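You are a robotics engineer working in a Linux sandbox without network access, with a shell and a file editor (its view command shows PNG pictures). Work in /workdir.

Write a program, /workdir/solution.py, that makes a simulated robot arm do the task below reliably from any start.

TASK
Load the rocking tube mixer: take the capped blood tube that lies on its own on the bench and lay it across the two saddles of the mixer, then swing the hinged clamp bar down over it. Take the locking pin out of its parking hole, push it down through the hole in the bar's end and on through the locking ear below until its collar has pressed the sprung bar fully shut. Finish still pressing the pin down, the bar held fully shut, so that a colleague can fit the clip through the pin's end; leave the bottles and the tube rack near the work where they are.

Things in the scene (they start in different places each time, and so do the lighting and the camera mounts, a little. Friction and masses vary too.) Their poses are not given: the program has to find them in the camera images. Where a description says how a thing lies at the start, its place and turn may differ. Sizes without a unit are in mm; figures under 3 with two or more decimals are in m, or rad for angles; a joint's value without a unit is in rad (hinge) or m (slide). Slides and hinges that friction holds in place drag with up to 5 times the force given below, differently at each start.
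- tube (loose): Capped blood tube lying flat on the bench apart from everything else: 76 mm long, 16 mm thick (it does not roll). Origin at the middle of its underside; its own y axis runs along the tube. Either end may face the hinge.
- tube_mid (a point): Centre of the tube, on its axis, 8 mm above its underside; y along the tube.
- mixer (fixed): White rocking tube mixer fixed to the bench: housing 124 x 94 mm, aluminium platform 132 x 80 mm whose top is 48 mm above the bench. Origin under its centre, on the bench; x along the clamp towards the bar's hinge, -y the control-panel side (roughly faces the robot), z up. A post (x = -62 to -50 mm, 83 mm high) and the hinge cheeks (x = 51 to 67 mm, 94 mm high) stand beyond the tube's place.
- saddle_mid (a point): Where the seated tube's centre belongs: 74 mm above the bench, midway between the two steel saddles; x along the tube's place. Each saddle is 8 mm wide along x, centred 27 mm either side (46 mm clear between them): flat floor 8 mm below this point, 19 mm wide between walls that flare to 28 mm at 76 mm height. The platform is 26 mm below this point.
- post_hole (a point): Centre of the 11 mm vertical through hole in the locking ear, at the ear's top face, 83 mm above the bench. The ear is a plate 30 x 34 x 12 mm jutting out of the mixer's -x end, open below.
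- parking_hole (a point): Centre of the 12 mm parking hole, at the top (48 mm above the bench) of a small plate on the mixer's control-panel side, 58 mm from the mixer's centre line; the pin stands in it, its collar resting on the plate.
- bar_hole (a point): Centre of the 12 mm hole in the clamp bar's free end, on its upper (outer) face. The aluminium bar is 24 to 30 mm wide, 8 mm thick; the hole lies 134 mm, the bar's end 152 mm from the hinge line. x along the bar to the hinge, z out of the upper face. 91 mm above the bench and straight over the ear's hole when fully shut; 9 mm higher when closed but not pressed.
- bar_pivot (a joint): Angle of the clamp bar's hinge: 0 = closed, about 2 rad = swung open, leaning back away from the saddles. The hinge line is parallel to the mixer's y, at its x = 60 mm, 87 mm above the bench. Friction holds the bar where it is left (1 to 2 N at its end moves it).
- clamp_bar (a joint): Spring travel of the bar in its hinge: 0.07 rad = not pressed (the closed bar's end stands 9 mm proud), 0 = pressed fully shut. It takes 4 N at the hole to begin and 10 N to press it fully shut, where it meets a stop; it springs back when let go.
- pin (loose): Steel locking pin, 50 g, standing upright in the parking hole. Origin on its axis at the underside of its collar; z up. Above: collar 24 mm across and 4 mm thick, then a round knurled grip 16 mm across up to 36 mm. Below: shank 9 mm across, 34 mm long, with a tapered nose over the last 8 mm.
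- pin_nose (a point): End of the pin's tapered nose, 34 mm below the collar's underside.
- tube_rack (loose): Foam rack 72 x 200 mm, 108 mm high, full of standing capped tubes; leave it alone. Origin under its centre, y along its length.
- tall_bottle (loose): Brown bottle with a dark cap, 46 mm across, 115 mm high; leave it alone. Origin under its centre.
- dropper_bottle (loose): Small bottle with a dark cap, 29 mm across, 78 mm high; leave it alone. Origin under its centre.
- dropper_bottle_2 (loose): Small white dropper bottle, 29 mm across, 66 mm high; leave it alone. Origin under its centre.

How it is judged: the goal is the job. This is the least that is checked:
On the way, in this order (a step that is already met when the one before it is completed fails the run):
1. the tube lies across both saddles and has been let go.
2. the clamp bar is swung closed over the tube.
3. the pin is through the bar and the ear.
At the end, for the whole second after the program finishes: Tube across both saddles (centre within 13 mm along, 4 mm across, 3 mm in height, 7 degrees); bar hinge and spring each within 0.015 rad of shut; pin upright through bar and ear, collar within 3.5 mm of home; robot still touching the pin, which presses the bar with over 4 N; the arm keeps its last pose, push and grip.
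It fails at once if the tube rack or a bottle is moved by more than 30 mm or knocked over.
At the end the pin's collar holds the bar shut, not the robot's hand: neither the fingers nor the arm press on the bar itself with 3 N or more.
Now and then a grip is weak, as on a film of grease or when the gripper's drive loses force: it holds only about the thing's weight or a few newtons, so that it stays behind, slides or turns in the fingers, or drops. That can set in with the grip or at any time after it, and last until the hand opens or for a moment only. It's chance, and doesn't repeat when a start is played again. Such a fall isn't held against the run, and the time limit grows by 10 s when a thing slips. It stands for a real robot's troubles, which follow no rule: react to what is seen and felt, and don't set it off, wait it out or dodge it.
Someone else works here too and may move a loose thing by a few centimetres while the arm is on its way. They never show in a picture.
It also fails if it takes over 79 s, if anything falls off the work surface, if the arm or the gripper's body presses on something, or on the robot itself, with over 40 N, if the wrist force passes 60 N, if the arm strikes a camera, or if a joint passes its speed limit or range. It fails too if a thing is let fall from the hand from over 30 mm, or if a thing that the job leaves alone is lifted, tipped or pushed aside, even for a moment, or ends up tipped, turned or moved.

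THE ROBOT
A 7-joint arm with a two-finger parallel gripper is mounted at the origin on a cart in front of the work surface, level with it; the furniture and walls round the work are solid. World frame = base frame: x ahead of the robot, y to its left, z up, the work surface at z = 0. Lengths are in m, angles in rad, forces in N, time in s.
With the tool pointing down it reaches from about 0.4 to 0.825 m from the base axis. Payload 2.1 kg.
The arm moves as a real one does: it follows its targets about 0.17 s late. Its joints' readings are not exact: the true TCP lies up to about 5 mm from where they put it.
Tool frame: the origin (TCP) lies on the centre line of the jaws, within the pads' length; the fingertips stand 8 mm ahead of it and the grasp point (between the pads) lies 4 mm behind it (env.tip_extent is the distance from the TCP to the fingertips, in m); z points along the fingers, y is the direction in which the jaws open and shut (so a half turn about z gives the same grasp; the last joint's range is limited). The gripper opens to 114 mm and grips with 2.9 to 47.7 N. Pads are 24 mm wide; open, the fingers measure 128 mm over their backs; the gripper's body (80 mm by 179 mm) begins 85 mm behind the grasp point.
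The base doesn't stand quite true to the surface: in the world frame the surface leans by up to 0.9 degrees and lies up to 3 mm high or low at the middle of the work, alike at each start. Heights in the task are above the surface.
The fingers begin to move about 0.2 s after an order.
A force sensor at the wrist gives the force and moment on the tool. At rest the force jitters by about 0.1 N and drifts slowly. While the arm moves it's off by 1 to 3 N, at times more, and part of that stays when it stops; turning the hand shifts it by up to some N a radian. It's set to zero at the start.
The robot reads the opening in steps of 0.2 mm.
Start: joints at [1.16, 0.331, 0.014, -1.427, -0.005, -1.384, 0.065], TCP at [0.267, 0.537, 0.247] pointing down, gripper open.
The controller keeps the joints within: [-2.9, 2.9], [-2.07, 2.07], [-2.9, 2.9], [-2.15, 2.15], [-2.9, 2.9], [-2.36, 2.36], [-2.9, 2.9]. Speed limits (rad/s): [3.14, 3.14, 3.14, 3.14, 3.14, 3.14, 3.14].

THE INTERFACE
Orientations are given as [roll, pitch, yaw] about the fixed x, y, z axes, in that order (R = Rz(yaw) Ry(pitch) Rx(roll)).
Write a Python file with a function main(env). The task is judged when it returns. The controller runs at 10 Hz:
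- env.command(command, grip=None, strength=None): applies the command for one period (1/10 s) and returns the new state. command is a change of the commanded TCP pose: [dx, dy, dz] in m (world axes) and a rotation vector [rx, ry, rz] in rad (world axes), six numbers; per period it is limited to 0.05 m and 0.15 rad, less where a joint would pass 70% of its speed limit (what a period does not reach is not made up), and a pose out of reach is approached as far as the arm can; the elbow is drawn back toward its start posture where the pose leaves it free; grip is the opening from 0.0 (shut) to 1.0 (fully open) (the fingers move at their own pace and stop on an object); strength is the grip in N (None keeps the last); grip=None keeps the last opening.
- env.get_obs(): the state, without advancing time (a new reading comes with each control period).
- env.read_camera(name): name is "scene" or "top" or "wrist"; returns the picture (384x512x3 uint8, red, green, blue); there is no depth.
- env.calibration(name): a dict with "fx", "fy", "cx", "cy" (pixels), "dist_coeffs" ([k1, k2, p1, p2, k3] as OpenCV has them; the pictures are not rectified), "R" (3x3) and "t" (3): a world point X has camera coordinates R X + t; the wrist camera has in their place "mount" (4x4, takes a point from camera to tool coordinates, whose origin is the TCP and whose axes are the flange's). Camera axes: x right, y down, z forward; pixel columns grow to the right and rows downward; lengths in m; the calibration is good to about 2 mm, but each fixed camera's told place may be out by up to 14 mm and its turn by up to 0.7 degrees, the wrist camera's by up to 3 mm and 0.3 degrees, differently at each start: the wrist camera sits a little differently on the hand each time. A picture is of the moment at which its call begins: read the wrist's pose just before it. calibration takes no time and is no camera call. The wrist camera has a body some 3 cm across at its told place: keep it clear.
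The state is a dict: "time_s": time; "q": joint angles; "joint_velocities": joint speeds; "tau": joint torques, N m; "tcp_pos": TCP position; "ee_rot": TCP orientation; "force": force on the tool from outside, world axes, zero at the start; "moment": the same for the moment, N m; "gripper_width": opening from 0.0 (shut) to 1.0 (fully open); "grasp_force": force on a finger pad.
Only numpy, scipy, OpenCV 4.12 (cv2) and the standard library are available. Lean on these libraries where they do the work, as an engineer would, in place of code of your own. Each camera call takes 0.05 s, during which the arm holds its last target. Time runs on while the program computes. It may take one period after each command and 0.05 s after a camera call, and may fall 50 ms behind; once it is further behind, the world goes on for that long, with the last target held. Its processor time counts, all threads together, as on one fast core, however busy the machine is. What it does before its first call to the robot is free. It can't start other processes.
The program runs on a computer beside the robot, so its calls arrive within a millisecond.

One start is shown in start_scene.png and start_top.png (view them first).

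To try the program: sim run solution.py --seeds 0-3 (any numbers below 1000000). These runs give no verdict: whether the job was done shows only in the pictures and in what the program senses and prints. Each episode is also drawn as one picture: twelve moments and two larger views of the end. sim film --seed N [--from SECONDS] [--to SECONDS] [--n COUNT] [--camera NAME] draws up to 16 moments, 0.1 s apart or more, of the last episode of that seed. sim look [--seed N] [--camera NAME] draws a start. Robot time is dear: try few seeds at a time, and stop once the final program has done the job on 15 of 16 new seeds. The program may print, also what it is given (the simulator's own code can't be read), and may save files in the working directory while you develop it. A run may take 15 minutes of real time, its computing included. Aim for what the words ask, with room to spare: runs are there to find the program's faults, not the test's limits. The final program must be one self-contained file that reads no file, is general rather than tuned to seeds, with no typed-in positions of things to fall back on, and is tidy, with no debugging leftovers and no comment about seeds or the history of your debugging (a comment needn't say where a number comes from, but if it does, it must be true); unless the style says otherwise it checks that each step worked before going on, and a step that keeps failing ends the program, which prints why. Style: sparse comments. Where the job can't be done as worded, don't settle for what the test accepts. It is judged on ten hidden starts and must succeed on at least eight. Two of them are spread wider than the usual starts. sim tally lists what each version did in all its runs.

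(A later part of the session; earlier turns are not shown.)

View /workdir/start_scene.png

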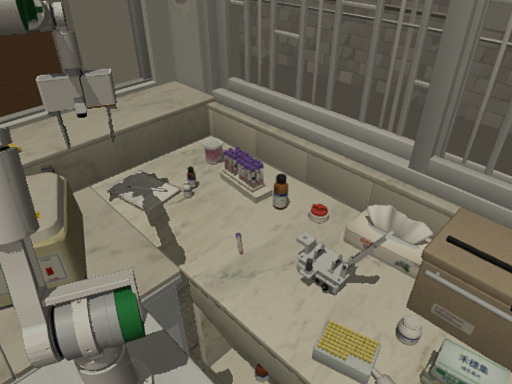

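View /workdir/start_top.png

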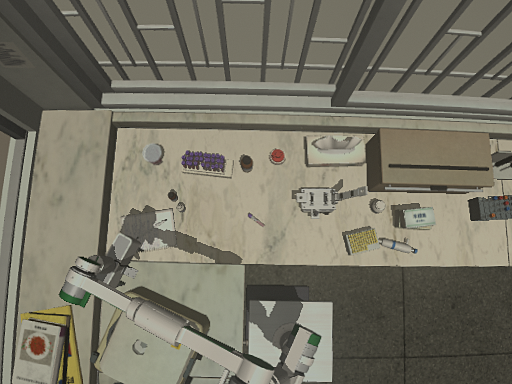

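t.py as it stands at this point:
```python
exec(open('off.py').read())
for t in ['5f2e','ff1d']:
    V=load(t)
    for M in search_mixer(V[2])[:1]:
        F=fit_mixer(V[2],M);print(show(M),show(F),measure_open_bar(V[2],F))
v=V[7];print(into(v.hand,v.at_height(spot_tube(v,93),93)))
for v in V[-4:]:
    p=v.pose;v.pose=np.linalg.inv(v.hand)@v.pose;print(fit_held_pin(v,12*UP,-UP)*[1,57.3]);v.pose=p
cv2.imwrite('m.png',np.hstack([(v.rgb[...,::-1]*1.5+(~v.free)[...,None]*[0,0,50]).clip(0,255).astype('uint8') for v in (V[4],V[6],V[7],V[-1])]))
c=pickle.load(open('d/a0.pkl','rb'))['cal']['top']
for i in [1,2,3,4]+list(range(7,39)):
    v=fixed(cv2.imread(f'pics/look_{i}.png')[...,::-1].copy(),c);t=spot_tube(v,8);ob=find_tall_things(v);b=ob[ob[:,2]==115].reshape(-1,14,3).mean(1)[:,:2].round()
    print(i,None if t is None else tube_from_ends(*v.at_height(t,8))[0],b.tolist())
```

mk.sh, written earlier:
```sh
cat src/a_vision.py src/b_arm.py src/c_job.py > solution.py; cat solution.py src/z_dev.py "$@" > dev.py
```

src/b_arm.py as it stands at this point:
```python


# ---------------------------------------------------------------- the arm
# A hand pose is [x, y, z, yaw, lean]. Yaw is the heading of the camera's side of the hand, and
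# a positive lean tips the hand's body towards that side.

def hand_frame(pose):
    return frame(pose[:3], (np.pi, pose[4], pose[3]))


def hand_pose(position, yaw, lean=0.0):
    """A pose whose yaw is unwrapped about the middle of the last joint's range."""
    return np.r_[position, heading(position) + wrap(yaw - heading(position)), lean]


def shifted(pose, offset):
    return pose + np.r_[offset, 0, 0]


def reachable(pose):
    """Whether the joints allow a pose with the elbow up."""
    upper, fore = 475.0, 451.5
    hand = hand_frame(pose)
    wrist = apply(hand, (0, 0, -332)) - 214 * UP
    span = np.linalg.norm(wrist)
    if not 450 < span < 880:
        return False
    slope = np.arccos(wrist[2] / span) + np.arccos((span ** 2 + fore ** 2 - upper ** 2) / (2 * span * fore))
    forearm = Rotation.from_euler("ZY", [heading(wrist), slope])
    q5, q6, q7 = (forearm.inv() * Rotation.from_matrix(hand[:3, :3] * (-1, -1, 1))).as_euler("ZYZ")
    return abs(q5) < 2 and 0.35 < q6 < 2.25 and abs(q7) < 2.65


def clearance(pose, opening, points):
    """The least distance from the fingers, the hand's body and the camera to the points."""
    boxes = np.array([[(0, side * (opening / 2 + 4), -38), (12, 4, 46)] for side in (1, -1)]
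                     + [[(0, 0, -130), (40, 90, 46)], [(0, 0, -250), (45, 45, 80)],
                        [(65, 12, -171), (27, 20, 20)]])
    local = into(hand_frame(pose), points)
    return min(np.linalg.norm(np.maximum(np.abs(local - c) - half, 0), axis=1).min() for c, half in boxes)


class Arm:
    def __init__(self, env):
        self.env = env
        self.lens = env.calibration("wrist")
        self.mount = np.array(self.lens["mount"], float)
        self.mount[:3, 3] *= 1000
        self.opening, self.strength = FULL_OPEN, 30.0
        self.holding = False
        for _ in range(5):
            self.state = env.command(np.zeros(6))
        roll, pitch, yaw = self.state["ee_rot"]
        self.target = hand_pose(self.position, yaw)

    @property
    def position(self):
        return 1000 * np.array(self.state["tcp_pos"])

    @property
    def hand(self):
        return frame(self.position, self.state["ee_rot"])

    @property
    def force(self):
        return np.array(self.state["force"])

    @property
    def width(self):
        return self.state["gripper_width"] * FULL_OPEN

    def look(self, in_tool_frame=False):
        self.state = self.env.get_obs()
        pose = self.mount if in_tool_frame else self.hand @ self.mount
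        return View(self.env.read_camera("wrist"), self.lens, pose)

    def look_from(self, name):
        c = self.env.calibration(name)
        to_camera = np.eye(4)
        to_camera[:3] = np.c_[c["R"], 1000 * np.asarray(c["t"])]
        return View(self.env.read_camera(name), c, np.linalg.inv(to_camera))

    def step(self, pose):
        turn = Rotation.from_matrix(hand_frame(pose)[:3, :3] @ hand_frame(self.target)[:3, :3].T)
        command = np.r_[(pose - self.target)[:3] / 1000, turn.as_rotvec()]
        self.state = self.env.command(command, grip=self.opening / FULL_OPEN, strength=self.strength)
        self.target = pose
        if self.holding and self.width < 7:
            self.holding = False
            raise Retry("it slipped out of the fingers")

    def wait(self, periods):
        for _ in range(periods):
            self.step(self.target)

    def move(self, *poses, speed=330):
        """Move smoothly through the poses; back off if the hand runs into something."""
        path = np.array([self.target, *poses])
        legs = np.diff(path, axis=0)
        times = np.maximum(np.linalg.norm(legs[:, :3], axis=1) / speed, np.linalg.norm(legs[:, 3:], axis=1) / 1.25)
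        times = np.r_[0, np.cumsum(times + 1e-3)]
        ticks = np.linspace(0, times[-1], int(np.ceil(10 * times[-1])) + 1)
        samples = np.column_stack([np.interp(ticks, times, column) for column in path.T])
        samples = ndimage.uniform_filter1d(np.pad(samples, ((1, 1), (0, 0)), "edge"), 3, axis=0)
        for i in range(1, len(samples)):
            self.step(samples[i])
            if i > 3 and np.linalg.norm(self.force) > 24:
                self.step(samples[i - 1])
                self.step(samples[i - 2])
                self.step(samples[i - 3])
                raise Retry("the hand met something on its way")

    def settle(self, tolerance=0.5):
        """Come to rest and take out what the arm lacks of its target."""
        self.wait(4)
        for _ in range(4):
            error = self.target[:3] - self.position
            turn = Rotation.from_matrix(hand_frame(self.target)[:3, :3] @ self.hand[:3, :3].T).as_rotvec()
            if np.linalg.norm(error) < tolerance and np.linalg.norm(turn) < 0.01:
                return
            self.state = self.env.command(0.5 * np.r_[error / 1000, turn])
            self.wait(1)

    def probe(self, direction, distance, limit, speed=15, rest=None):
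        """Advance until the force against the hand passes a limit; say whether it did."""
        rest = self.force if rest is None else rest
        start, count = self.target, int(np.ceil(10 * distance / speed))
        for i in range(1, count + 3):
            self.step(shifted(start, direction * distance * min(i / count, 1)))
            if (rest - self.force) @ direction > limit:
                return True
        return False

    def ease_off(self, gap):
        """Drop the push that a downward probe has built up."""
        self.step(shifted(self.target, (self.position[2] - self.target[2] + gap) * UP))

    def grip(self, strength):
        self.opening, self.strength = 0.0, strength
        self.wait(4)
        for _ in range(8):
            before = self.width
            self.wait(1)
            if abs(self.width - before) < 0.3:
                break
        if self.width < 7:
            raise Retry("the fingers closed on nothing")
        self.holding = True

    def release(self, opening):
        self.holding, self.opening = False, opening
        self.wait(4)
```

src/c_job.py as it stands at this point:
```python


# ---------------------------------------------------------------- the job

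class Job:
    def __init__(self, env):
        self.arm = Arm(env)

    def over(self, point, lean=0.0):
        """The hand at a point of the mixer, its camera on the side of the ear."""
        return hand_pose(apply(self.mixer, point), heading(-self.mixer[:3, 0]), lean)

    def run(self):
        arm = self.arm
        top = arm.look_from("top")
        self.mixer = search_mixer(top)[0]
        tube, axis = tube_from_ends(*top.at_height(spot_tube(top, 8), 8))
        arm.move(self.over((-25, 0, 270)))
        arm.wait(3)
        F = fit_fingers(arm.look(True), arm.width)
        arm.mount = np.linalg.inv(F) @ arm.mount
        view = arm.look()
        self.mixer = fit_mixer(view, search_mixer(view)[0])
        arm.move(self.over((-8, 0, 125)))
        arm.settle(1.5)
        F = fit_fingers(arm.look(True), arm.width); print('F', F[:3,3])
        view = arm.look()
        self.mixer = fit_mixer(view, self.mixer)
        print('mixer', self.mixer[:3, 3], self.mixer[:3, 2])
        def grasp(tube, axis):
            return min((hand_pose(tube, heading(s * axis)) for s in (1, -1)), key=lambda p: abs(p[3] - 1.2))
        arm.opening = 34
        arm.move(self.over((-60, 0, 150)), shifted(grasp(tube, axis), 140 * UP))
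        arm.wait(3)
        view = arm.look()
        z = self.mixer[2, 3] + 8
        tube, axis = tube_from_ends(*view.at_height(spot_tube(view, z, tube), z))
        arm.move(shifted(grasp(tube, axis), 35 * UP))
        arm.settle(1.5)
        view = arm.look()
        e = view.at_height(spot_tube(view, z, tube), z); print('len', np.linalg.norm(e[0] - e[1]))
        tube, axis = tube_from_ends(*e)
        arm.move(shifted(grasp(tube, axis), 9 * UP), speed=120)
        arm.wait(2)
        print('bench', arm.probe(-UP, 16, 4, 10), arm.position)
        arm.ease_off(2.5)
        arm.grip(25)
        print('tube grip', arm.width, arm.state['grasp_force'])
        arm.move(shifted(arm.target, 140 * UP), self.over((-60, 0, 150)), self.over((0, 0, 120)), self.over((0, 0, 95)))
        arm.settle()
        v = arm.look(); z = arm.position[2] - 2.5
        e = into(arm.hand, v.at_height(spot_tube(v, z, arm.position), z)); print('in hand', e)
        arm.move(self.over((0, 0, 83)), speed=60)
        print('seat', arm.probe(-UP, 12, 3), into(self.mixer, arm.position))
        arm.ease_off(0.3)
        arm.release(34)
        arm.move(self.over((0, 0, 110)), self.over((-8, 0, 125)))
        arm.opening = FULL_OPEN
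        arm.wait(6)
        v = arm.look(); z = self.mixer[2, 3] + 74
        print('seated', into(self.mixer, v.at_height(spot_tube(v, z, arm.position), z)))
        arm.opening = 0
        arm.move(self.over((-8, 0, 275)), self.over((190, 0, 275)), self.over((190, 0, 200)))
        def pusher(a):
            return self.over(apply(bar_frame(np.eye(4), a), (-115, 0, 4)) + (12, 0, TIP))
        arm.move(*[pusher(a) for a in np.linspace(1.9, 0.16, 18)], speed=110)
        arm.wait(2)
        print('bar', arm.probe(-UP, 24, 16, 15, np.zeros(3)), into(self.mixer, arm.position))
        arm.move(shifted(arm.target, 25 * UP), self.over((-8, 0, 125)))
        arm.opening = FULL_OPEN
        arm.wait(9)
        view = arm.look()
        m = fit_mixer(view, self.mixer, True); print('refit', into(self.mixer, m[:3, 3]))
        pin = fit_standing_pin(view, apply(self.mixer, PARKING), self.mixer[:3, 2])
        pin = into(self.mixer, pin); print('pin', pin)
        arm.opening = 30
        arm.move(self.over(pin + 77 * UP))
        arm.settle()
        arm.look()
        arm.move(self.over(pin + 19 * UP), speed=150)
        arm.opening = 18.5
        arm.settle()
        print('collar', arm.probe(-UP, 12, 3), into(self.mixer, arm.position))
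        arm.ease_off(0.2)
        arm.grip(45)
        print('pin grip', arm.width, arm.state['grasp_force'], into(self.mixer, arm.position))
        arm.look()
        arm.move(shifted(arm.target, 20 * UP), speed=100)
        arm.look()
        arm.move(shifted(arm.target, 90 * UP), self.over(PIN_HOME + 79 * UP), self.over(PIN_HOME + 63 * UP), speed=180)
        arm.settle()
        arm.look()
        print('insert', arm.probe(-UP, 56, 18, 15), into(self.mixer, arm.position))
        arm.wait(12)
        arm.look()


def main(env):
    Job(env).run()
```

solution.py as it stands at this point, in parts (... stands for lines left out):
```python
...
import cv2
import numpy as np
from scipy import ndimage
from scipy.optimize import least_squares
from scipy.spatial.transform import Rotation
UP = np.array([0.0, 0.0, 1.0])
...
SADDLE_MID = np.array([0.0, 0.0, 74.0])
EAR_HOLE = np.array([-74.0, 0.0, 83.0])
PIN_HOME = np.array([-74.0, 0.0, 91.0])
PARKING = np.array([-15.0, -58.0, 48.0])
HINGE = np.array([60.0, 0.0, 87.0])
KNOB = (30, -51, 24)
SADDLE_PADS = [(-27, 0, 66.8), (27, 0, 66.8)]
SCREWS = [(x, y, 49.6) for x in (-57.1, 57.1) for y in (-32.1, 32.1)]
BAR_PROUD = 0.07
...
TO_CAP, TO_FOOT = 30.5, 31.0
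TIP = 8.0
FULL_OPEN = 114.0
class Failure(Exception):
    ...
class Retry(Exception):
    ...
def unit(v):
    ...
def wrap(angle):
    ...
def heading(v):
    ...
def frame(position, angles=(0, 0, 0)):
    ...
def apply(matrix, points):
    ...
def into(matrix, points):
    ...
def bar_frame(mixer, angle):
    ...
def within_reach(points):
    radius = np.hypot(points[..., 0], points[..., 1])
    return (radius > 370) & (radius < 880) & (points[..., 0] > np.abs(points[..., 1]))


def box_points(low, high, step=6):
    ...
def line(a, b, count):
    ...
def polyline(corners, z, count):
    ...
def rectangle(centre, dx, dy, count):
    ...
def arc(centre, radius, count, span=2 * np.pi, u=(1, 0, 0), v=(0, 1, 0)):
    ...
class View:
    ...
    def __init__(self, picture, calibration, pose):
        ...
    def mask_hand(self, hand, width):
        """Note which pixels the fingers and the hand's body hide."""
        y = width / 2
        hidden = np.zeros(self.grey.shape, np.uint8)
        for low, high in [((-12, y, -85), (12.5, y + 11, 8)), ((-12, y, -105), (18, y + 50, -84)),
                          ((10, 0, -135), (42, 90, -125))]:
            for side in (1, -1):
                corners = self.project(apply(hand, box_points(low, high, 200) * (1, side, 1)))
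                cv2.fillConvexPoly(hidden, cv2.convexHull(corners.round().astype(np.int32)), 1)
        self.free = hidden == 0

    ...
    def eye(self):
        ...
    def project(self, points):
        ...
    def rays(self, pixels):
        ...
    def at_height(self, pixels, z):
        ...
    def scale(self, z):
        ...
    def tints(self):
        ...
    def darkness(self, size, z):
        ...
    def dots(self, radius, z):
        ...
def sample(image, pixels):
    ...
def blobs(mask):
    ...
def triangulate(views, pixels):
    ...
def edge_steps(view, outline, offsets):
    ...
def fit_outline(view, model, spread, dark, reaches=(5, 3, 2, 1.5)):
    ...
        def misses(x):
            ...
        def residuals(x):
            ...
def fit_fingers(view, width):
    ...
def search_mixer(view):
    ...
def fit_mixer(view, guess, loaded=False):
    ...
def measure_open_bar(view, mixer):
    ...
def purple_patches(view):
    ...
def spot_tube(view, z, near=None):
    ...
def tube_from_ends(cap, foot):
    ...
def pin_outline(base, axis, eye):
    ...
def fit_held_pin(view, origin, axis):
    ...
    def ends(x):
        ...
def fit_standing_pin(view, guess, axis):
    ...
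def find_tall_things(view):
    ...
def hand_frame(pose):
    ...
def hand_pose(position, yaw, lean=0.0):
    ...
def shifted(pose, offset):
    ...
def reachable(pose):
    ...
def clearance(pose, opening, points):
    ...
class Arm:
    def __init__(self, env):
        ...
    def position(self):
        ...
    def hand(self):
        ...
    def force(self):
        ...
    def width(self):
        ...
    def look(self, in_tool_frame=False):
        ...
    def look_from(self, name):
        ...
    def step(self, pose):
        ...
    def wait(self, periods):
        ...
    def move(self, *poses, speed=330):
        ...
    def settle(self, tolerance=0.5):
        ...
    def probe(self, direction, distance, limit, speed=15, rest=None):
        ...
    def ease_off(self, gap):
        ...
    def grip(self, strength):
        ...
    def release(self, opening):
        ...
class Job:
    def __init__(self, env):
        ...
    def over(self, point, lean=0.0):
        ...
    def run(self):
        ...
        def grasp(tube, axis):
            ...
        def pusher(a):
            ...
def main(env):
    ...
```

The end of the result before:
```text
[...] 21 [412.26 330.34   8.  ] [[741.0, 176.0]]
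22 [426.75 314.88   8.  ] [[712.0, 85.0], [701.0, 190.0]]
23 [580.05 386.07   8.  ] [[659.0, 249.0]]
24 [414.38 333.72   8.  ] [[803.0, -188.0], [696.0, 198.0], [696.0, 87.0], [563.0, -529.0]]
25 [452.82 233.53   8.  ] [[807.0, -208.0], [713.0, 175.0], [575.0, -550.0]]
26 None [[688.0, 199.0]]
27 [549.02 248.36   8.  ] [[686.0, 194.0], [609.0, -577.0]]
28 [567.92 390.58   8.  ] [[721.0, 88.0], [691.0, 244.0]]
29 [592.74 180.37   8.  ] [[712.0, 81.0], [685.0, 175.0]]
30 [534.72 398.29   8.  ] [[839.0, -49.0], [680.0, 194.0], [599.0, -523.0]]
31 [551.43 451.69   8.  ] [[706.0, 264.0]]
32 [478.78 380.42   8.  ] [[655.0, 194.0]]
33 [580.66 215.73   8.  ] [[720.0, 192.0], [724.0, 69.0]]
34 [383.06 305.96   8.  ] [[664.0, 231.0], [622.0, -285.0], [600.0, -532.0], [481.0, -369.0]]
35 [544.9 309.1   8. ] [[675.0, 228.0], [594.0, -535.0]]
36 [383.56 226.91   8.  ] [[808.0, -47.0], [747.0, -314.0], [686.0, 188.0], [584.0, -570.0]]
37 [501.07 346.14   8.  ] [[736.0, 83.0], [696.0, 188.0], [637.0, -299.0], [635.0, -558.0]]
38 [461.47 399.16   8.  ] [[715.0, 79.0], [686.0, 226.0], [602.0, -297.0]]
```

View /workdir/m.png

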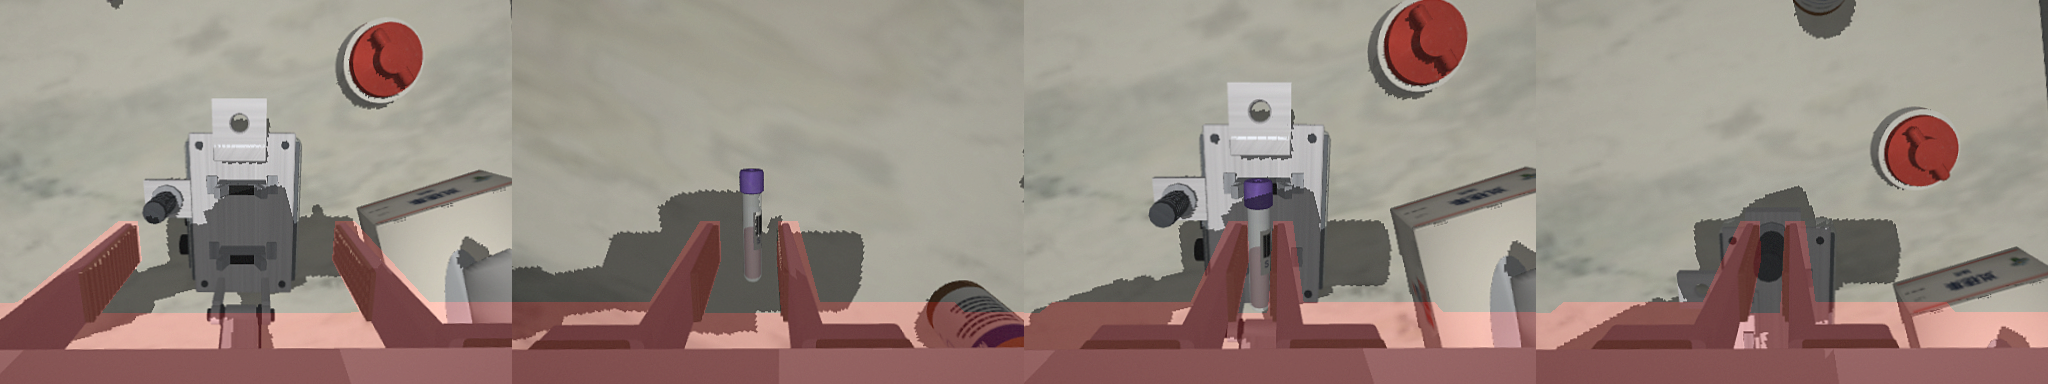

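```bash
cd /workdir; sed -i 's/(18, y + 50, -84)/(12.5, y + 50, -84)/; s/((10, 0, -135), (42, 90, -125))/((10, 0, -135), (40, 90, -130))/' src/a_vision.py; sh mk.sh; cat > t.py <<'E'
exec(open('off.py').read())
c=pickle.load(open('d/a0.pkl','rb'))['cal']['top']
v=fixed(cv2.imread(f'pics/look_26.png')[...,::-1].copy(),c)
for p in blobs(purple_patches(v)):
    if p.mean(0)[1]>200: print(p.mean(0),len(p),len(p)/v.scale(8)**2,v.at_height(p.mean(0),8))
r,b=v.tints();print((2*r+b)[237:250,180:202]);print(v.grey[237:250,180:202].round())
E
python3 t.py
```

```text
[184. 245.] 9 133.57541706890856 [391.21 416.85   8.  ]
[ 49. 364.] 1 14.841713007656505 [-33.11 889.73   8.  ]
[[-0.09 -0.1  -0.09 -0.08 -0.06 -0.07 -0.07 -0.07 -0.06 -0.06 -0.05 -0.05 -0.06 -0.07 -0.07 -0.07 -0.07 -0.07 -0.06 -0.06 -0.07 -0.1 ]
 [-0.09 -0.1  -0.09 -0.08 -0.07 -0.07 -0.07 -0.06 -0.06 -0.05 -0.04 -0.04 -0.06 -0.07 -0.06 -0.06 -0.05 -0.03 -0.01  0.04  0.06 -0.03]
 [-0.09 -0.09 -0.07 -0.06 -0.07 -0.07 -0.07 -0.06 -0.05 -0.05 -0.05 -0.05 -0.06 -0.07 -0.06 -0.02  0.05  0.14  0.2   0.3   0.29  0.13]
 [-0.08 -0.09 -0.07 -0.06 -0.06 -0.07 -0.07 -0.06 -0.06 -0.06 -0.06 -0.07 -0.05 -0.02  0.03  0.13  0.28  0.36  0.37  0.4   0.35  0.19]
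 [-0.07 -0.08 -0.08 -0.07 -0.06 -0.06 -0.05 -0.05 -0.06 -0.05 -0.05 -0.02  0.04  0.13  0.24  0.31  0.37  0.37  0.34  0.27  0.17  0.05]
 [-0.06 -0.07 -0.08 -0.06 -0.02 -0.01 -0.03 -0.05 -0.03 -0.01 -0.01  0.05  0.14  0.28  0.37  0.33  0.25  0.17  0.11  0.03 -0.03 -0.05]
 [-0.06 -0.05 -0.01  0.14  0.29  0.26  0.07 -0.03 -0.02  0.01 -0.01  0.    0.07  0.18  0.19  0.12  0.04 -0.02 -0.05 -0.07 -0.07 -0.07]
 [-0.07 -0.03  0.18  0.61  0.84  0.68  0.25 -0.01 -0.03 -0.01 -0.03 -0.04 -0.02  0.   -0.02 -0.04 -0.05 -0.06 -0.07 -0.06 -0.06 -0.07]
 [-0.09 -0.05  0.23  0.78  1.1   0.98  0.44  0.02 -0.05 -0.05 -0.06 -0.06 -0.05 -0.05 -0.06 -0.06 -0.06 -0.06 -0.06 -0.05 -0.06 -0.07]
 [-0.1  -0.07  0.13  0.57  0.92  0.86  0.41  0.03 -0.06 -0.06 -0.05 -0.06 -0.06 -0.05 -0.05 -0.05 -0.05 -0.05 -0.05 -0.04 -0.04 -0.06]
 [-0.1  -0.07  0.03  0.25  0.37  0.26  0.09 -0.02 -0.07 -0.06 -0.04 -0.05 -0.06 -0.05 -0.05 -0.05 -0.05 -0.05 -0.05 -0.04 -0.03 -0.05]
 [-0.08 -0.07 -0.03  0.02  0.02 -0.02 -0.05 -0.06 -0.06 -0.05 -0.04 -0.05 -0.06 -0.05 -0.04 -0.05 -0.06 -0.06 -0.05 -0.04 -0.04 -0.05]
 [-0.06 -0.06 -0.05 -0.05 -0.05 -0.06 -0.06 -0.06 -0.05 -0.05 -0.05 -0.05 -0.05 -0.04 -0.04 -0.05 -0.06 -0.06 -0.05 -0.04 -0.04 -0.04]]
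[[149. 150. 148. 143. 139. 134. 126. 126. 129. 127. 123. 125. 127. 127. 128. 128. 127. 122. 114. 104. 103. 108.]
 [150. 149. 147. 144. 145. 145. 143. 145. 147. 141. 130. 129. 128. 128. 128. 129. 126. 122. 113.  98.  97. 104.]
 [149. 148. 146. 143. 144. 148. 149. 153. 154. 152. 146. 139. 129. 126. 129. 126. 116. 110. 108.  97.  92.  85.]
 [147. 148. 147. 145. 145. 148. 151. 154. 153. 150. 142. 127. 119. 117. 124. 119. 104.  98.  96.  89.  81.  71.]
 [144. 145. 146. 146. 143. 144. 147. 149. 142. 130. 117.  99. 103. 113. 110. 102.  93.  85.  76.  70.  67.  61.]
 [139. 142. 141. 135. 124. 121. 125. 135. 131. 121. 109. 100. 105. 104.  94.  83.  78.  73.  64.  65.  64.  62.]
 [135. 137. 128. 109.  95.  94. 108. 137. 139. 128. 120. 112. 103.  93.  87.  79.  75.  67.  65.  72.  72.  71.]
 [132. 130. 112.  87.  78.  81.  99. 126. 127. 117. 110. 104.  96.  92.  92.  85.  75.  76.  85. 104. 105. 101.]
 [130. 131. 115.  85.  73.  68.  76.  99. 104.  97.  94.  96.  95.  99. 104.  96.  92. 109. 114. 120. 116. 111.]
 [132. 135. 123.  90.  67.  59.  63.  81.  92.  93.  93.  95. 101. 119. 133. 121. 118. 126. 125. 124. 118. 111.]
 [136. 139. 128. 100.  81.  80.  83.  84.  89.  96. 104. 108. 120. 143. 145. 130. 127. 128. 127. 125. 120. 110.]
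 [140. 142. 139. 130. 126. 127. 119. 102. 100. 112. 133. 141. 146. 148. 135. 127. 127. 127. 127. 125. 122. 113.]
 [143. 144. 143. 144. 147. 147. 141. 132. 130. 134. 147. 155. 156. 146. 129. 126. 126. 127. 126. 125. 123. 118.]]
```

```bash
cd /workdir; cat > ed.py <<'E'
class F:
    def __init__(s,n): s.n='src/'+n; s.s=open(s.n).read()
    def rep(s,a,b):
        assert s.s.count(a)==1,(s.s.count(a),a)
        s.s=s.s.replace(a,b); open(s.n,'w').write(s.s)
    def span(s,a,b,new):
        i=s.s.index(a); j=s.s.index(b,i) if b else len(s.s); s.s=s.s[:i]+new+s.s[j:]; open(s.n,'w').write(s.s)
V,A,J=F('a_vision.py'),F('b_arm.py'),F('c_job.py')
E
python3 - <<'E'
from ed import *
V.rep("(points[..., 0] > np.abs(points[..., 1]))","(points[..., 0] > 0.5 * np.abs(points[..., 1]))")
A.span("def clearance","class Arm",'''def placed(held, target, yaw, lean):
    """The hand pose that brings a point held in the hand to a target."""
    return hand_pose(target - apply(hand_frame((0, 0, 0, yaw, lean)), held), yaw, lean)


def clearance(pose, opening, points, load=0.0):
    """The least distance to the points from the hand, its camera and a load of the given radius."""
    boxes = np.array([[(0, side * (opening / 2 + 4), -38), (12, 4, 46)] for side in (1, -1)]
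                     + [[(0, 0, -130), (40, 90, 46)], [(0, 0, -270), (50, 50, 100)],
                        [(65, 12, -171), (27, 20, 20)]])
    local = into(hand_frame(pose), points)
    gaps = [np.linalg.norm(np.maximum(np.abs(local - centre) - half, 0), axis=1).min() for centre, half in boxes]
    return min(*gaps, np.linalg.norm(local, axis=1).min() - load if load else np.inf)


''')
A.rep('''        pose = self.mount if in_tool_frame else self.hand @ self.mount
        return View(self.env.read_camera("wrist"), self.lens, pose)
''','''        hand = np.eye(4) if in_tool_frame else self.hand
        view = View(self.env.read_camera("wrist"), self.lens, hand @ self.mount)
        view.mask_hand(hand, self.width)
        return view

    def calibrate(self):
        """Correct the camera's mount by where it sees the open fingers; say whether that worked."""
        error = fit_fingers(self.look(in_tool_frame=True), self.width)
        if error is not None:
            self.mount = np.linalg.inv(error) @ self.mount
        return error is not None
''')
A.rep('''        roll, pitch, yaw = self.state["ee_rot"]
        self.target = hand_pose(self.position, yaw)
''','''        self.target = hand_pose(self.position, self.state["ee_rot"][2])
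''')
A.span("    def probe","",'''    def lower(self, distance, limit, speed=15, rest=None, give=0.0):
        """Go down until the upward force passes a limit, giving way sideways; say whether it did."""
        rest = self.force if rest is None else rest
        count = max(1, int(np.ceil(10 * distance / speed)))
        for i in range(count + 2):
            sideways = (self.force - rest) * (1, 1, 0)
            dodge = give * np.clip(sideways - np.clip(sideways, -1.5, 1.5), -4, 4)
            self.step(shifted(self.target, dodge - UP * distance / count * (i < count)))
            if self.force[2] - rest[2] > limit:
                return True
        return False

    def ease_off(self, gap):
        """Drop the push that lowering has built up."""
        self.step(shifted(self.target, (self.position[2] - self.target[2] + gap) * UP))

    def await_fingers(self):
        for _ in range(12):
            if abs(self.width - self.opening) < 1.5:
                break
            self.wait(1)

    def grip(self, strength):
        opening, self.opening, self.strength = self.opening, 0.0, strength
        self.wait(3)
        for _ in range(8):
            before = self.width
            self.wait(1)
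            if abs(self.width - before) < 0.3:
                break
        if not 11 < self.width < 19 or self.weak:
            reason = f"poor grip, {self.width:.0f} mm wide at {self.state['grasp_force']:.0f} N"
            self.release(max(opening, 26))
            raise Retry(reason)
        self.holding = True

    def release(self, opening):
        self.holding, self.opening = False, opening
        self.await_fingers()
''')
A.rep('''    def look(self''','''    @property
    def weak(self):
        return self.state["grasp_force"] < 0.4 * self.strength

    def look(self''')
A.s=A.s.replace('dodge','aside');A.rep('class Arm','class Arm')
E
cat > src/c_job.py <<'E'


# ---------------------------------------------------------------- the job

MIXER_SOLID = np.vstack([box_points(low, high) for low, high in [
    ((-66, -40, 42), (66, 40, 48)), ((-62, -47, 12), (62, -47, 36)), ((-62, 47, 12), (62, 47, 36)),
    ((-62, -47, 12), (-62, 47, 36)), ((62, -47, 12), (62, 47, 36)), ((21, -56, 15), (39, -56, 33)),
    ((-31, -17, 54), (-23, 17, 76)), ((23, -17, 54), (31, 17, 76)), ((-62, -17, 54), (-50, 17, 83)),
    ((-89, -17, 71), (-65, 17, 83)), ((51, -24, 54), (67, 24, 94)), ((-31, -75, 42), (1, -45, 48))]])
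BAR_SOLID = box_points((-152, -15, -4), (0, 15, 4), 8)
PIN_SOLID = box_points((-8, -8, 0), (8, 8, 36))
STATION = (-8, 0, 125)


class Job:
    def __init__(self, env):
        self.arm = Arm(env)
        self.mixer = self.bar_angle = self.top_error = self.tall_things = None
        self.tube = None
        self.held = None
        self.pin_parked = True

    def run(self):
        for step, tries in [(self.find_mixer, 3), (self.load_tube, 6), (self.close_bar, 3), (self.lock_bar, 7)]:
            name = step.__name__.replace("_", " ")
            for attempt in range(tries):
                try:
                    step()
                    print(f"{name}: done")
                    break
                except Retry as reason:
                    print(f"{name}: {reason}")
            else:
                raise Failure(f"'{name}' failed {tries} times")

    # ------------------------------------------------------------ getting about

    def over(self, point):
        """The hand at a point of the mixer, its camera on the side of the ear."""
        return hand_pose(apply(self.mixer, point), heading(-self.mixer[:3, 0]))

    def bench_height(self, point):
        return point[2] - into(self.mixer, point)[2]

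    def obstacles(self):
        points = [self.tall_things, apply(self.mixer, MIXER_SOLID),
                  apply(bar_frame(self.mixer, self.bar_angle), BAR_SOLID)]
        return np.vstack(points + [apply(self.mixer, PARKING + PIN_SOLID)] * self.pin_parked)

    def travel(self, goal, load=0.0, speed=330):
        """Go up, across at the lowest height that is clear, and down to the goal."""
        arm, points = self.arm, self.obstacles()
        ends = np.array([arm.target, goal])
        count = int(np.linalg.norm((goal - arm.target) * (1, 1, 0, 100, 150)) / 20) + 2
        for height in np.arange(ends[:, 2].max(), 400, 12):
            ends[:, 2] = height
            if all(clearance(pose, opening, points, load) > 12 for pose in np.linspace(*ends, count)
                   for opening in {round(arm.width, -1), round(arm.width if arm.holding else arm.opening, -1)}):
                break
        arm.move(*ends, goal, speed=speed)

    def go_to_station(self):
        """Go to where the camera sees the whole mixer from near, between the open fingers."""
        self.travel(self.over(STATION))
        self.arm.release(FULL_OPEN)
        self.arm.wait(2)

    def hover(self, point, yaw, height):
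        """Look down on a point from a height, or from higher where something is in the way."""
        points = self.obstacles()
        point = np.r_[unit(point[:2]) * np.clip(np.linalg.norm(point[:2]), 430, 750), height]
        pose = hand_pose(point, yaw)
        pose[3] = heading(point) + np.clip(pose[3] - heading(point), -2.6, 2.6)
        while clearance(pose, self.arm.opening, points) < 18:
            pose[2] += 15
        self.travel(pose)
        self.arm.wait(4)
        return self.arm.look()

    def second_look(self):
        """A view from a little to one side, for depth."""
        arm, points = self.arm, self.obstacles()
        poses = [shifted(arm.target, side * arm.hand[:3, 1] + 10 * UP) for side in (-55, 55)]
        self.travel(max(poses, key=lambda pose: reachable(pose) * clearance(pose, arm.opening, points)))
        arm.wait(5)
        return arm.look()

    def choose_grasp(self, options):
        """From pairs of a cost and a hand pose, the best pose that has room, and its opening."""
        points = self.obstacles()
        trials = [(min(gap, opening - 20) - cost, gap, pose, opening)
                  for cost, pose in options if reachable(pose) and reachable(shifted(pose, 100 * UP))
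                  for opening in (36, 25) for gap in [clearance(pose, opening, points)]]
        for _, gap, pose, opening in sorted(trials, key=lambda trial: -trial[0]):
            if gap > 1 and all(clearance(shifted(pose, z * UP), opening, points) > 1 for z in range(15, 130, 15)):
                return pose, opening
        raise Retry("there is no room to grasp it")

    # ------------------------------------------------------------ the mixer

    def find_mixer(self):
        arm = self.arm
        top, start = arm.look_from("top"), arm.target
        for rough in search_mixer(top):
            self.mixer = rough
            arm.move(self.over((-25, 0, 275)))
            arm.wait(3)
            calibrated = arm.calibrate()
            view = arm.look()
            fits = (fit_mixer(view, guess) for guess in search_mixer(view))
            self.mixer = next((fit for fit in fits if fit is not None), None)
            if self.mixer is None:
                continue
            self.bar_angle = measure_open_bar(view, self.mixer)
            arm.move(self.over((-25, 0, 265)), self.over(STATION))
            arm.settle(1.5)
            calibrated = arm.calibrate() or calibrated
            self.mixer = fit_mixer(arm.look(), self.mixer)
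            if self.mixer is not None and calibrated:
                self.top_error = (self.mixer - rough)[:3, 3] * (1, 1, 0)
                tall = find_tall_things(top) + self.top_error
                x, y, _ = into(self.mixer, tall).T
                self.tall_things = tall[(x < -85) | (x > 150) | (y < -100) | (y > 45)]
                self.tube = self.sight_tube(top, self.top_error)
                return
            arm.move(shifted(arm.target, 150 * UP))
        arm.move(start)
        raise Retry("the mixer or the fingers were not recognised")

    # ------------------------------------------------------------ the tube

    def sight_tube(self, view, error=0.0, near=None):
        """The ends of the tube from one picture, its height taken from its apparent length."""
        for z in (8, 60):
            pixels = spot_tube(view, z, near)
            if pixels is not None:
                ends = view.at_height(pixels, z)
                ends = view.at_height(pixels, self.bench_height(ends.mean(0)) + 8)
                ratio = (TO_CAP + TO_FOOT) / np.linalg.norm(ends[0] - ends[1])
                raised = view.scale(0) > 0.5 and ratio < 0.93
                return (view.eye + ratio * (ends - view.eye) if raised else ends) + error
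        return None

    def search_tube(self):
        self.arm.opening = FULL_OPEN
        for place in [(-60, 0, 0), (-250, -40, 0), (110, -40, 0)]:
            ends = self.sight_tube(self.hover(apply(self.mixer, place), self.over(STATION)[3], 290))
            if ends is None:
                ends = self.sight_tube(self.arm.look_from("top"), self.top_error)
            if ends is not None:
                return ends
        raise Retry("the tube is nowhere to be seen")

    def locate_tube(self):
        """The ends of the tube, measured from above it."""
        ends, self.tube = self.tube, None
        if ends is None:
            ends = self.search_tube()
        centre, axis = tube_from_ends(*ends)
        yaw = min((hand_pose(centre, heading(side * axis))[3] for side in (1, -1)),
                  key=lambda yaw: abs(yaw - heading(centre) - 1))
        near_mixer = np.all(np.abs(into(self.mixer, centre)[:2]) < (135, 120))
        view = self.hover(centre - 25 * np.array([np.cos(yaw), np.sin(yaw), 0]), yaw, 135)
        ends = self.sight_tube(view, near=centre)
        if ends is None:
            raise Retry("the tube is not where it was seen")
        height = into(self.mixer, ends.mean(0))[2]
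        if near_mixer or height > 12 or np.linalg.norm(ends[0] - ends[1]) < 57:
            views = [view, self.second_look()]
            pixels = [spot_tube(view, height, centre) for view in views]
            if all(p is not None for p in pixels):
                solid = triangulate(views, pixels)
                length = np.linalg.norm(solid[0] - solid[1])
                if into(self.mixer, solid)[:, 2].max() > 16 and abs(length - TO_CAP - TO_FOOT) < 15:
                    return solid
        return ends

    def is_seated(self, ends):
        x, y, z = into(self.mixer, ends).T
        return abs(x.mean()) < 8 and np.abs(y).max() < 3.2 and np.abs(z - SADDLE_MID[2]).max() < 5 \
            and abs(np.ptp(x) - TO_CAP - TO_FOOT) < 4

    def seating_pose(self, centre, axis):
        """The hand pose that lays a tube, held as given, in the saddles, leaning away from the bar."""
        lean = -np.arctan(axis[2] / axis[0])
        yaw = self.over(STATION)[3] + np.pi * (lean < -0.12)
        return placed(centre, apply(self.mixer, SADDLE_MID), yaw, lean)

    def plan_tube_grasp(self, ends):
        centre, axis = tube_from_ends(*ends)
        options = []
        for along in (axis, -axis):
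            for lean in (0, 0.3, -0.3, 0.55, -0.55):
                for offset in (0, -7, 7):
                    pose = hand_pose(centre + offset * along + UP, heading(along), lean - np.arcsin(along[2]))
                    turn = abs(pose[3] - self.arm.target[3])
                    options.append((10 * abs(lean) + (lean < 0) + 0.4 * abs(offset) + 0.8 * turn, pose))
        return self.choose_grasp(options)

    def pick_tube(self, ends):
        arm = self.arm
        for _ in range(4):
            grasp, arm.opening = self.plan_tube_grasp(ends)
            self.travel(shifted(grasp, 32 * UP))
            arm.await_fingers()
            arm.settle(1.5)
            view = arm.look()
            pixels = spot_tube(view, ends[:, 2].mean(), ends.mean(0))
            if pixels is None:
                raise Retry("the tube went out of sight")
            before, ends = ends, view.at_height(pixels, ends[:, 2:])
            if np.linalg.norm(ends - before, axis=1).max() < 6:
                break
        else:
            raise Retry("the tube keeps moving")
        self.tube = ends
        grasp[:3] += (ends - before).mean(0)
        grasp[3] += wrap(heading(ends[0] - ends[1]) - heading(before[0] - before[1]))
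        centre, axis = tube_from_ends(*ends)
        on_bench = into(self.mixer, centre)[2] < 13
        rest = arm.force
        arm.move(shifted(grasp, 9 * UP), speed=110)
        if arm.lower(16 if on_bench else 9, 3.5, rest=rest):
            arm.ease_off(3)
            if arm.position[2] > centre[2] + 8:
                raise Retry("the fingers came down on something")
            if on_bench:
                centre[2] = arm.position[2] - 12 * abs(np.sin(grasp[4])) + TIP * (1 - np.cos(grasp[4]))
        held = into(arm.hand, centre) * (1, 0, 1), unit(axis @ arm.hand[:3, :3] * (1, 0, 1))
        arm.grip(30)
        self.held = held

    def check_held_tube(self):
        """Allow for a tube that has slid along the fingers or turned in them."""
        arm = self.arm
        view = arm.look()
        centre, axis = self.held
        pixels = spot_tube(view, apply(arm.hand, centre)[2], arm.position)
        if pixels is None:
            return
        lengths = np.array([[TO_CAP], [-TO_FOOT]])

        def misses(x):
            turned = apply(frame((0, 0, 0), (0, x[1], 0)), axis)
            seen = view.project(apply(arm.hand, centre + (lengths + x[0]) * turned))
            return np.r_[(seen - pixels)[:, 1], 10 * x[1]]

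        slide, turn = least_squares(misses, [0.0, 0.0]).x
        print("DBG tube in hand", slide, turn, arm.width, arm.state["grasp_force"])
        self.held = centre + slide * axis, axis

    def seat_tube(self):
        arm = self.arm
        self.tube = None
        self.travel(shifted(self.seating_pose(*self.held), 30 * UP), load=38)
        arm.settle()
        self.check_held_tube()
        seat, rest = self.seating_pose(*self.held), arm.force
        arm.move(shifted(seat, 16 * UP), speed=80)
        if arm.lower(20, 3.5, 20, rest, give=0.15) and arm.position[2] > seat[2] + 4:
            # A light grip lets a tube that has turned level itself on the saddles.
            arm.strength = 6.0
            arm.lower(arm.target[2] - seat[2] + 3, 10, 20, rest, give=0.15)
        arm.ease_off(0.5)
        arm.release(32)

    def load_tube(self):
        if not self.arm.holding:
            ends = self.locate_tube()
            if not self.is_seated(ends):
                self.pick_tube(ends)
        if self.arm.holding:
            self.seat_tube()
        self.go_to_station()
        view, seat = self.arm.look(), apply(self.mixer, SADDLE_MID)
        pixels = spot_tube(view, seat[2], seat)
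        print("DBG seated", pixels is not None and into(self.mixer, view.at_height(pixels, seat[2])))
        if pixels is None or not self.is_seated(view.at_height(pixels, seat[2])):
            self.tube = self.sight_tube(view)
            raise Retry("the tube does not lie in both saddles")

    # ------------------------------------------------------------ the bar

    def close_bar(self):
        """Push the bar round with the edge of the shut fingertips, until its stop is felt."""
        arm = self.arm

        def pushing(angle):
            return apply(bar_frame(np.eye(4), angle), (-115, 0, 4)) + (12, 0, TIP)

        arm.opening, arm.strength = 0.0, 30.0
        start = min(self.bar_angle + 0.15, 1.8)
        behind = pushing(self.bar_angle + 0.15)
        if self.bar_angle > 1.4:
            behind = apply(bar_frame(np.eye(4), self.bar_angle), (-152, 0, 4)) + (38, 0, -20)
        self.travel(self.over(behind))
        arm.wait(2)
        rest = arm.force
        arm.move(*[self.over(pushing(angle)) for angle in np.linspace(start, 0.08, 18)], speed=110)
        stopped = arm.lower(19, 15.5, 25, rest)
        gap = into(self.mixer, arm.position)[2] - pushing(0)[2]
        print("DBG bar", self.bar_angle, stopped, gap)
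        arm.move(shifted(arm.target, 32 * UP))
        if not stopped or gap < -4:
            self.bar_angle = measure_open_bar(self.hover(arm.target[:3], arm.target[3], 275), self.mixer)
            raise Retry("the fingers missed the bar")
        self.bar_angle = BAR_PROUD + max(gap, 0) / 115
        if gap > 3.5:
            raise Retry(f"the bar stops {gap:.0f} mm short")

    # ------------------------------------------------------------ the pin

    def pick_standing_pin(self, origin):
        """Grip the pin with the fingertips on its collar, so that pushing needs no friction."""
        arm = self.arm
        grasp = hand_pose(origin + (4 + TIP) * UP, self.over(STATION)[3])
        arm.opening = 28.0
        self.travel(shifted(grasp, 58 * UP))
        arm.await_fingers()
        arm.wait(2)
        rest = arm.force
        arm.move(shifted(grasp, 7 * UP), speed=150)
        arm.opening = 18.5
        arm.settle()
        touched = arm.lower(12, 3, rest=rest)
        arm.ease_off(1.0)
        miss = arm.position[2] - grasp[2]
        print("DBG collar", touched, miss, into(arm.hand, origin))
        if not touched or miss > 4:
            arm.release(28)
            raise Retry("the fingertips did not find the pin's collar")
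        self.held = np.array([into(arm.hand, origin)[0], 0, 4 + TIP]), -UP
        arm.grip(40)

    def pick_pin(self):
        """Take hold of the pin wherever it is; say whether it stands in the bar already."""
        self.go_to_station()
        view, upright = self.arm.look(), self.mixer[:3, 2]
        for in_bar, place in enumerate([PARKING, PIN_HOME + 9.5 * UP]):
            origin = fit_standing_pin(view, apply(self.mixer, place), upright)
            if origin is not None:
                print("DBG pin", into(self.mixer, origin))
                self.pin_parked = False
                self.pick_standing_pin(origin)
                return bool(in_bar)
        self.pick_fallen_pin()
        return False

    def pick_fallen_pin(self):
        self.hover(apply(self.mixer, (-10, -60, 0)), self.over(STATION)[3], 200)
        self.second_look()
        self.hover(apply(self.mixer, (-70, -60, 0)), self.over(STATION)[3], 200)
        self.hover(apply(self.mixer, (-10, -60, 0)), self.over(STATION)[3], 120)
        raise Failure("pin lost")

    def insert_pin(self):
        arm = self.arm
        home = apply(self.mixer, PIN_HOME)
        first = fit_held_pin(arm.look(in_tool_frame=True), *self.held)
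        seat = placed(self.held[0], home, arm.target[3], 0)
        above = shifted(seat, 62 * UP)
        arm.move(shifted(arm.target, (above[2] - arm.target[2]) * UP), above, speed=180)
        arm.settle()
        now = fit_held_pin(arm.look(in_tool_frame=True), *self.held)
        print("DBG held", first, now, arm.width, arm.state["grasp_force"])
        self.rest = arm.force
        arm.move(shifted(seat, 49 * UP), speed=60)
        if arm.lower(36, 10, 22, self.rest, give=0.15):
            raise Failure("blocked")

    def press_pin(self):
        arm = self.arm
        home = apply(self.mixer, PIN_HOME)
        arm.lower(apply(arm.hand, self.held[0])[2] - home[2] + 10, 16, 13, self.rest, give=0.1)
        arm.wait(6)
        gap = apply(arm.hand, self.held[0])[2] - home[2]
        print("DBG press", gap, arm.force - self.rest, into(self.mixer, arm.position), fit_held_pin(arm.look(in_tool_frame=True), *self.held), arm.state["grasp_force"])

    def lock_bar(self):
        self.rest = self.arm.force
        if not self.pick_pin():
            self.insert_pin()
        self.press_pin()


def main(env):
    try:
        Job(env).run()
    except Failure as reason:
        print(f"Stopped: {reason}")
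E
sed -i 's/^TO_CAP, TO_FOOT = .*/TO_CAP, TO_FOOT = 31.0, 31.5/' src/a_vision.py
sh mk.sh; sim run dev.py --seeds 1-6
```

```text
seed 1: ran (34.98 s, 0.13 s of it while the program computed)
  peaks (forces smoothed over 0.04 s; joint_speed as a share of its limit): {'wrist_N': 22.44, 'joint_speed': 0.53}
  printed:
    tag 5f2e
    4.2 find mixer: done
    12.0 DBG tube in hand 2.5239792937455565 -0.0064628729283943585 14.843896424167694 29.977557063102722
    15.3 DBG seated [[-30.11  -1.11  74.39] [ 33.33  -1.57  73.58]]
    15.3 load tube: done
    20.2 DBG bar 2.0300000000000002 True 0.9136991311626588
    20.5 close bar: done
    22.3 DBG pin [-14.71 -58.28  48.  ]
    26.1 DBG collar True -0.2815293373385046 [-0.06 -1.52 11.72]
    29.1 DBG held [-0.24 -0.04] [-0.2  -0.04] 15.307768187422933 49.780775383114815
    33.7 DBG press 0.28721429480891913 [-3.61 -1.16 21.59] [-73.83   0.95 103.28] [-0.51 -0.04] 51.95180624141358
    33.7 lock bar: done
seed 2: ran (35.28 s, 0.13 s of it while the program computed)
  peaks (forces smoothed over 0.04 s; joint_speed as a share of its limit): {'wrist_N': 27.12, 'joint_speed': 0.28}; upsets: ['tube was moved 19 mm at 5.5 s']
  printed:
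    tag 8641
    4.4 find mixer: done
    13.4 DBG tube in hand -0.6339591950357967 -0.047678805143586606 14.843896424167694 29.986748099327087
    16.8 DBG seated [[-30.53  -0.77  73.96] [ 32.75   0.04  74.05]]
    16.8 load tube: done
    21.6 DBG bar 1.9800000000000004 True 1.4752677203825044
    21.9 close bar: done
    23.7 DBG pin [-14.98 -58.57  48.  ]
    26.7 DBG collar True 0.9743845570096283 [-0.13 -0.02 12.97]
    29.5 DBG held [-0.84 -0.04] [-0.75 -0.04] 15.307768187422933 43.825144562870264
    34.0 DBG press 1.0447143046433354 [-5.46 -0.78 22.17] [-75.     1.05 104.04] [-1.18 -0.04] 45.528143004422645
    34.0 lock bar: done
seed 3: ran (34.35 s, 0.1 s of it while the program computed)
  peaks (forces smoothed over 0.04 s; joint_speed as a share of its limit): {'wrist_N': 23.44, 'joint_speed': 0.24}; upsets: ['tube was moved 25 mm at 1.6 s']
  printed:
    tag 49fe
    4.5 find mixer: done
    11.6 DBG tube in hand -3.1112460053689857 -0.07447237649958914 14.843896424167694 29.924248158931732
    15.1 DBG seated [[ 32.53  -0.12  74.04] [-31.49  -0.48  73.97]]
    15.1 load tube: done
    20.1 DBG bar 2.0400000000000005 True 0.951610372232949
    20.4 close bar: done
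    22.2 DBG pin [-14.98 -58.24  48.  ]
    25.4 DBG collar True 0.7330010036251622 [-0.51  0.24 12.73]
    28.4 DBG held [-0.87 -0.04] [-0.57 -0.04] 15.307768187422933 43.29745597438887
    33.0 DBG press 0.4446206852251038 [-3.51 -0.53 21.22] [-75.18   1.44 103.43] [-1.2  -0.04] 44.81298855160276
    33.0 lock bar: done
seed 4: ran (35.22 s, 0.07 s of it while the program computed)
  peaks (forces smoothed over 0.04 s; joint_speed as a share of its limit): {'wrist_N': 22.02, 'joint_speed': 0.24}
  printed:
    tag c36a
    4.7 find mixer: done
    13.4 DBG tube in hand 0.10735749666035045 -0.012895228145514264 14.843896424167694 30.000033974647522
    16.8 DBG seated [[-29.29  -0.56  74.01] [ 33.53   0.07  74.  ]]
    16.8 load tube: done
    21.6 DBG bar 1.9600000000000004 True 1.0380731504382368
    21.9 close bar: done
    23.8 DBG pin [-14.84 -58.21  48.  ]
    27.0 DBG collar True 0.6727373500698377 [ 0.1   0.07 12.67]
    29.4 DBG held [-0.11 -0.03] [-0.05 -0.03] 15.075832305795315 50.062270554481074
    33.9 DBG press 0.3008355641642311 [-3.73  0.97 22.27] [-74.17   1.69 103.28] [-0.11 -0.03] 51.93867825670168
    33.9 lock bar: done
seed 5: ran (35.06 s, 0.11 s of it while the program computed)
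  peaks (forces smoothed over 0.04 s; joint_speed as a share of its limit): {'wrist_N': 25.13, 'joint_speed': 0.52}
  printed:
    tag 25f0
    4.8 find mixer: done
    12.5 DBG tube in hand -2.2697662056832666 -0.035246221413264354 14.843896424167694 29.972098767757416
    15.7 DBG seated [[ 33.61  -0.98  74.12] [-30.23  -1.3   73.92]]
    15.7 load tube: done
    20.8 DBG bar 2.130000000000001 True 1.1008206571064107
    21.1 close bar: done
    22.9 DBG pin [-15.13 -58.22  48.  ]
    26.6 DBG collar True 0.9265083681465498 [ 0.02 -1.52 12.92]
    29.2 DBG held [-1.02 -0.04] [-0.9  -0.04] 15.307768187422933 47.055638591243635
    33.8 DBG press 0.33698122981986955 [-2.98  1.62 20.73] [-74.25   1.87 103.31] [-1.18 -0.05] 49.10801095750003
    33.8 lock bar: done
seed 6: ran (34.58 s, 0.12 s of it while the program computed)
  peaks (forces smoothed over 0.04 s; joint_speed as a share of its limit): {'wrist_N': 26.69, 'joint_speed': 0.54}
  printed:
    tag 3dd5
    4.8 find mixer: done
    12.9 DBG tube in hand 2.4075558026477117 -0.009892106792455887 15.075832305795315 3.6535031720995903
    16.4 DBG seated [[-31.    -0.89  74.2 ] [ 32.35  -0.78  73.82]]
    16.4 load tube: done
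    21.3 DBG bar 2.0300000000000002 True 0.7801537039224087
    21.6 close bar: done
    23.4 DBG pin [-15.   -58.25  48.  ]
    26.4 DBG collar True 0.6680537998968461 [-0.    0.17 12.67]
    28.8 DBG held [-0.04 -0.04] [ 0.05 -0.04] 15.307768187422933 45.81295694340952
    33.3 DBG press 0.02244362701756586 [-4.45  2.12 24.25] [-73.95   1.32 103.01] [-0.22 -0.05] 47.665618053870276
    33.3 lock bar: done
seed 1 drawn, picture: /workdir/pics/film_10_1.png
seed 2 drawn, picture: /workdir/pics/film_10_2.png
seed 3 drawn, picture: /workdir/pics/film_10_3.png
seed 4 drawn, picture: /workdir/pics/film_10_4.png
seed 5 drawn, picture: /workdir/pics/film_10_5.png
seed 6 drawn, picture: /workdir/pics/film_10_6.png
6 run
```

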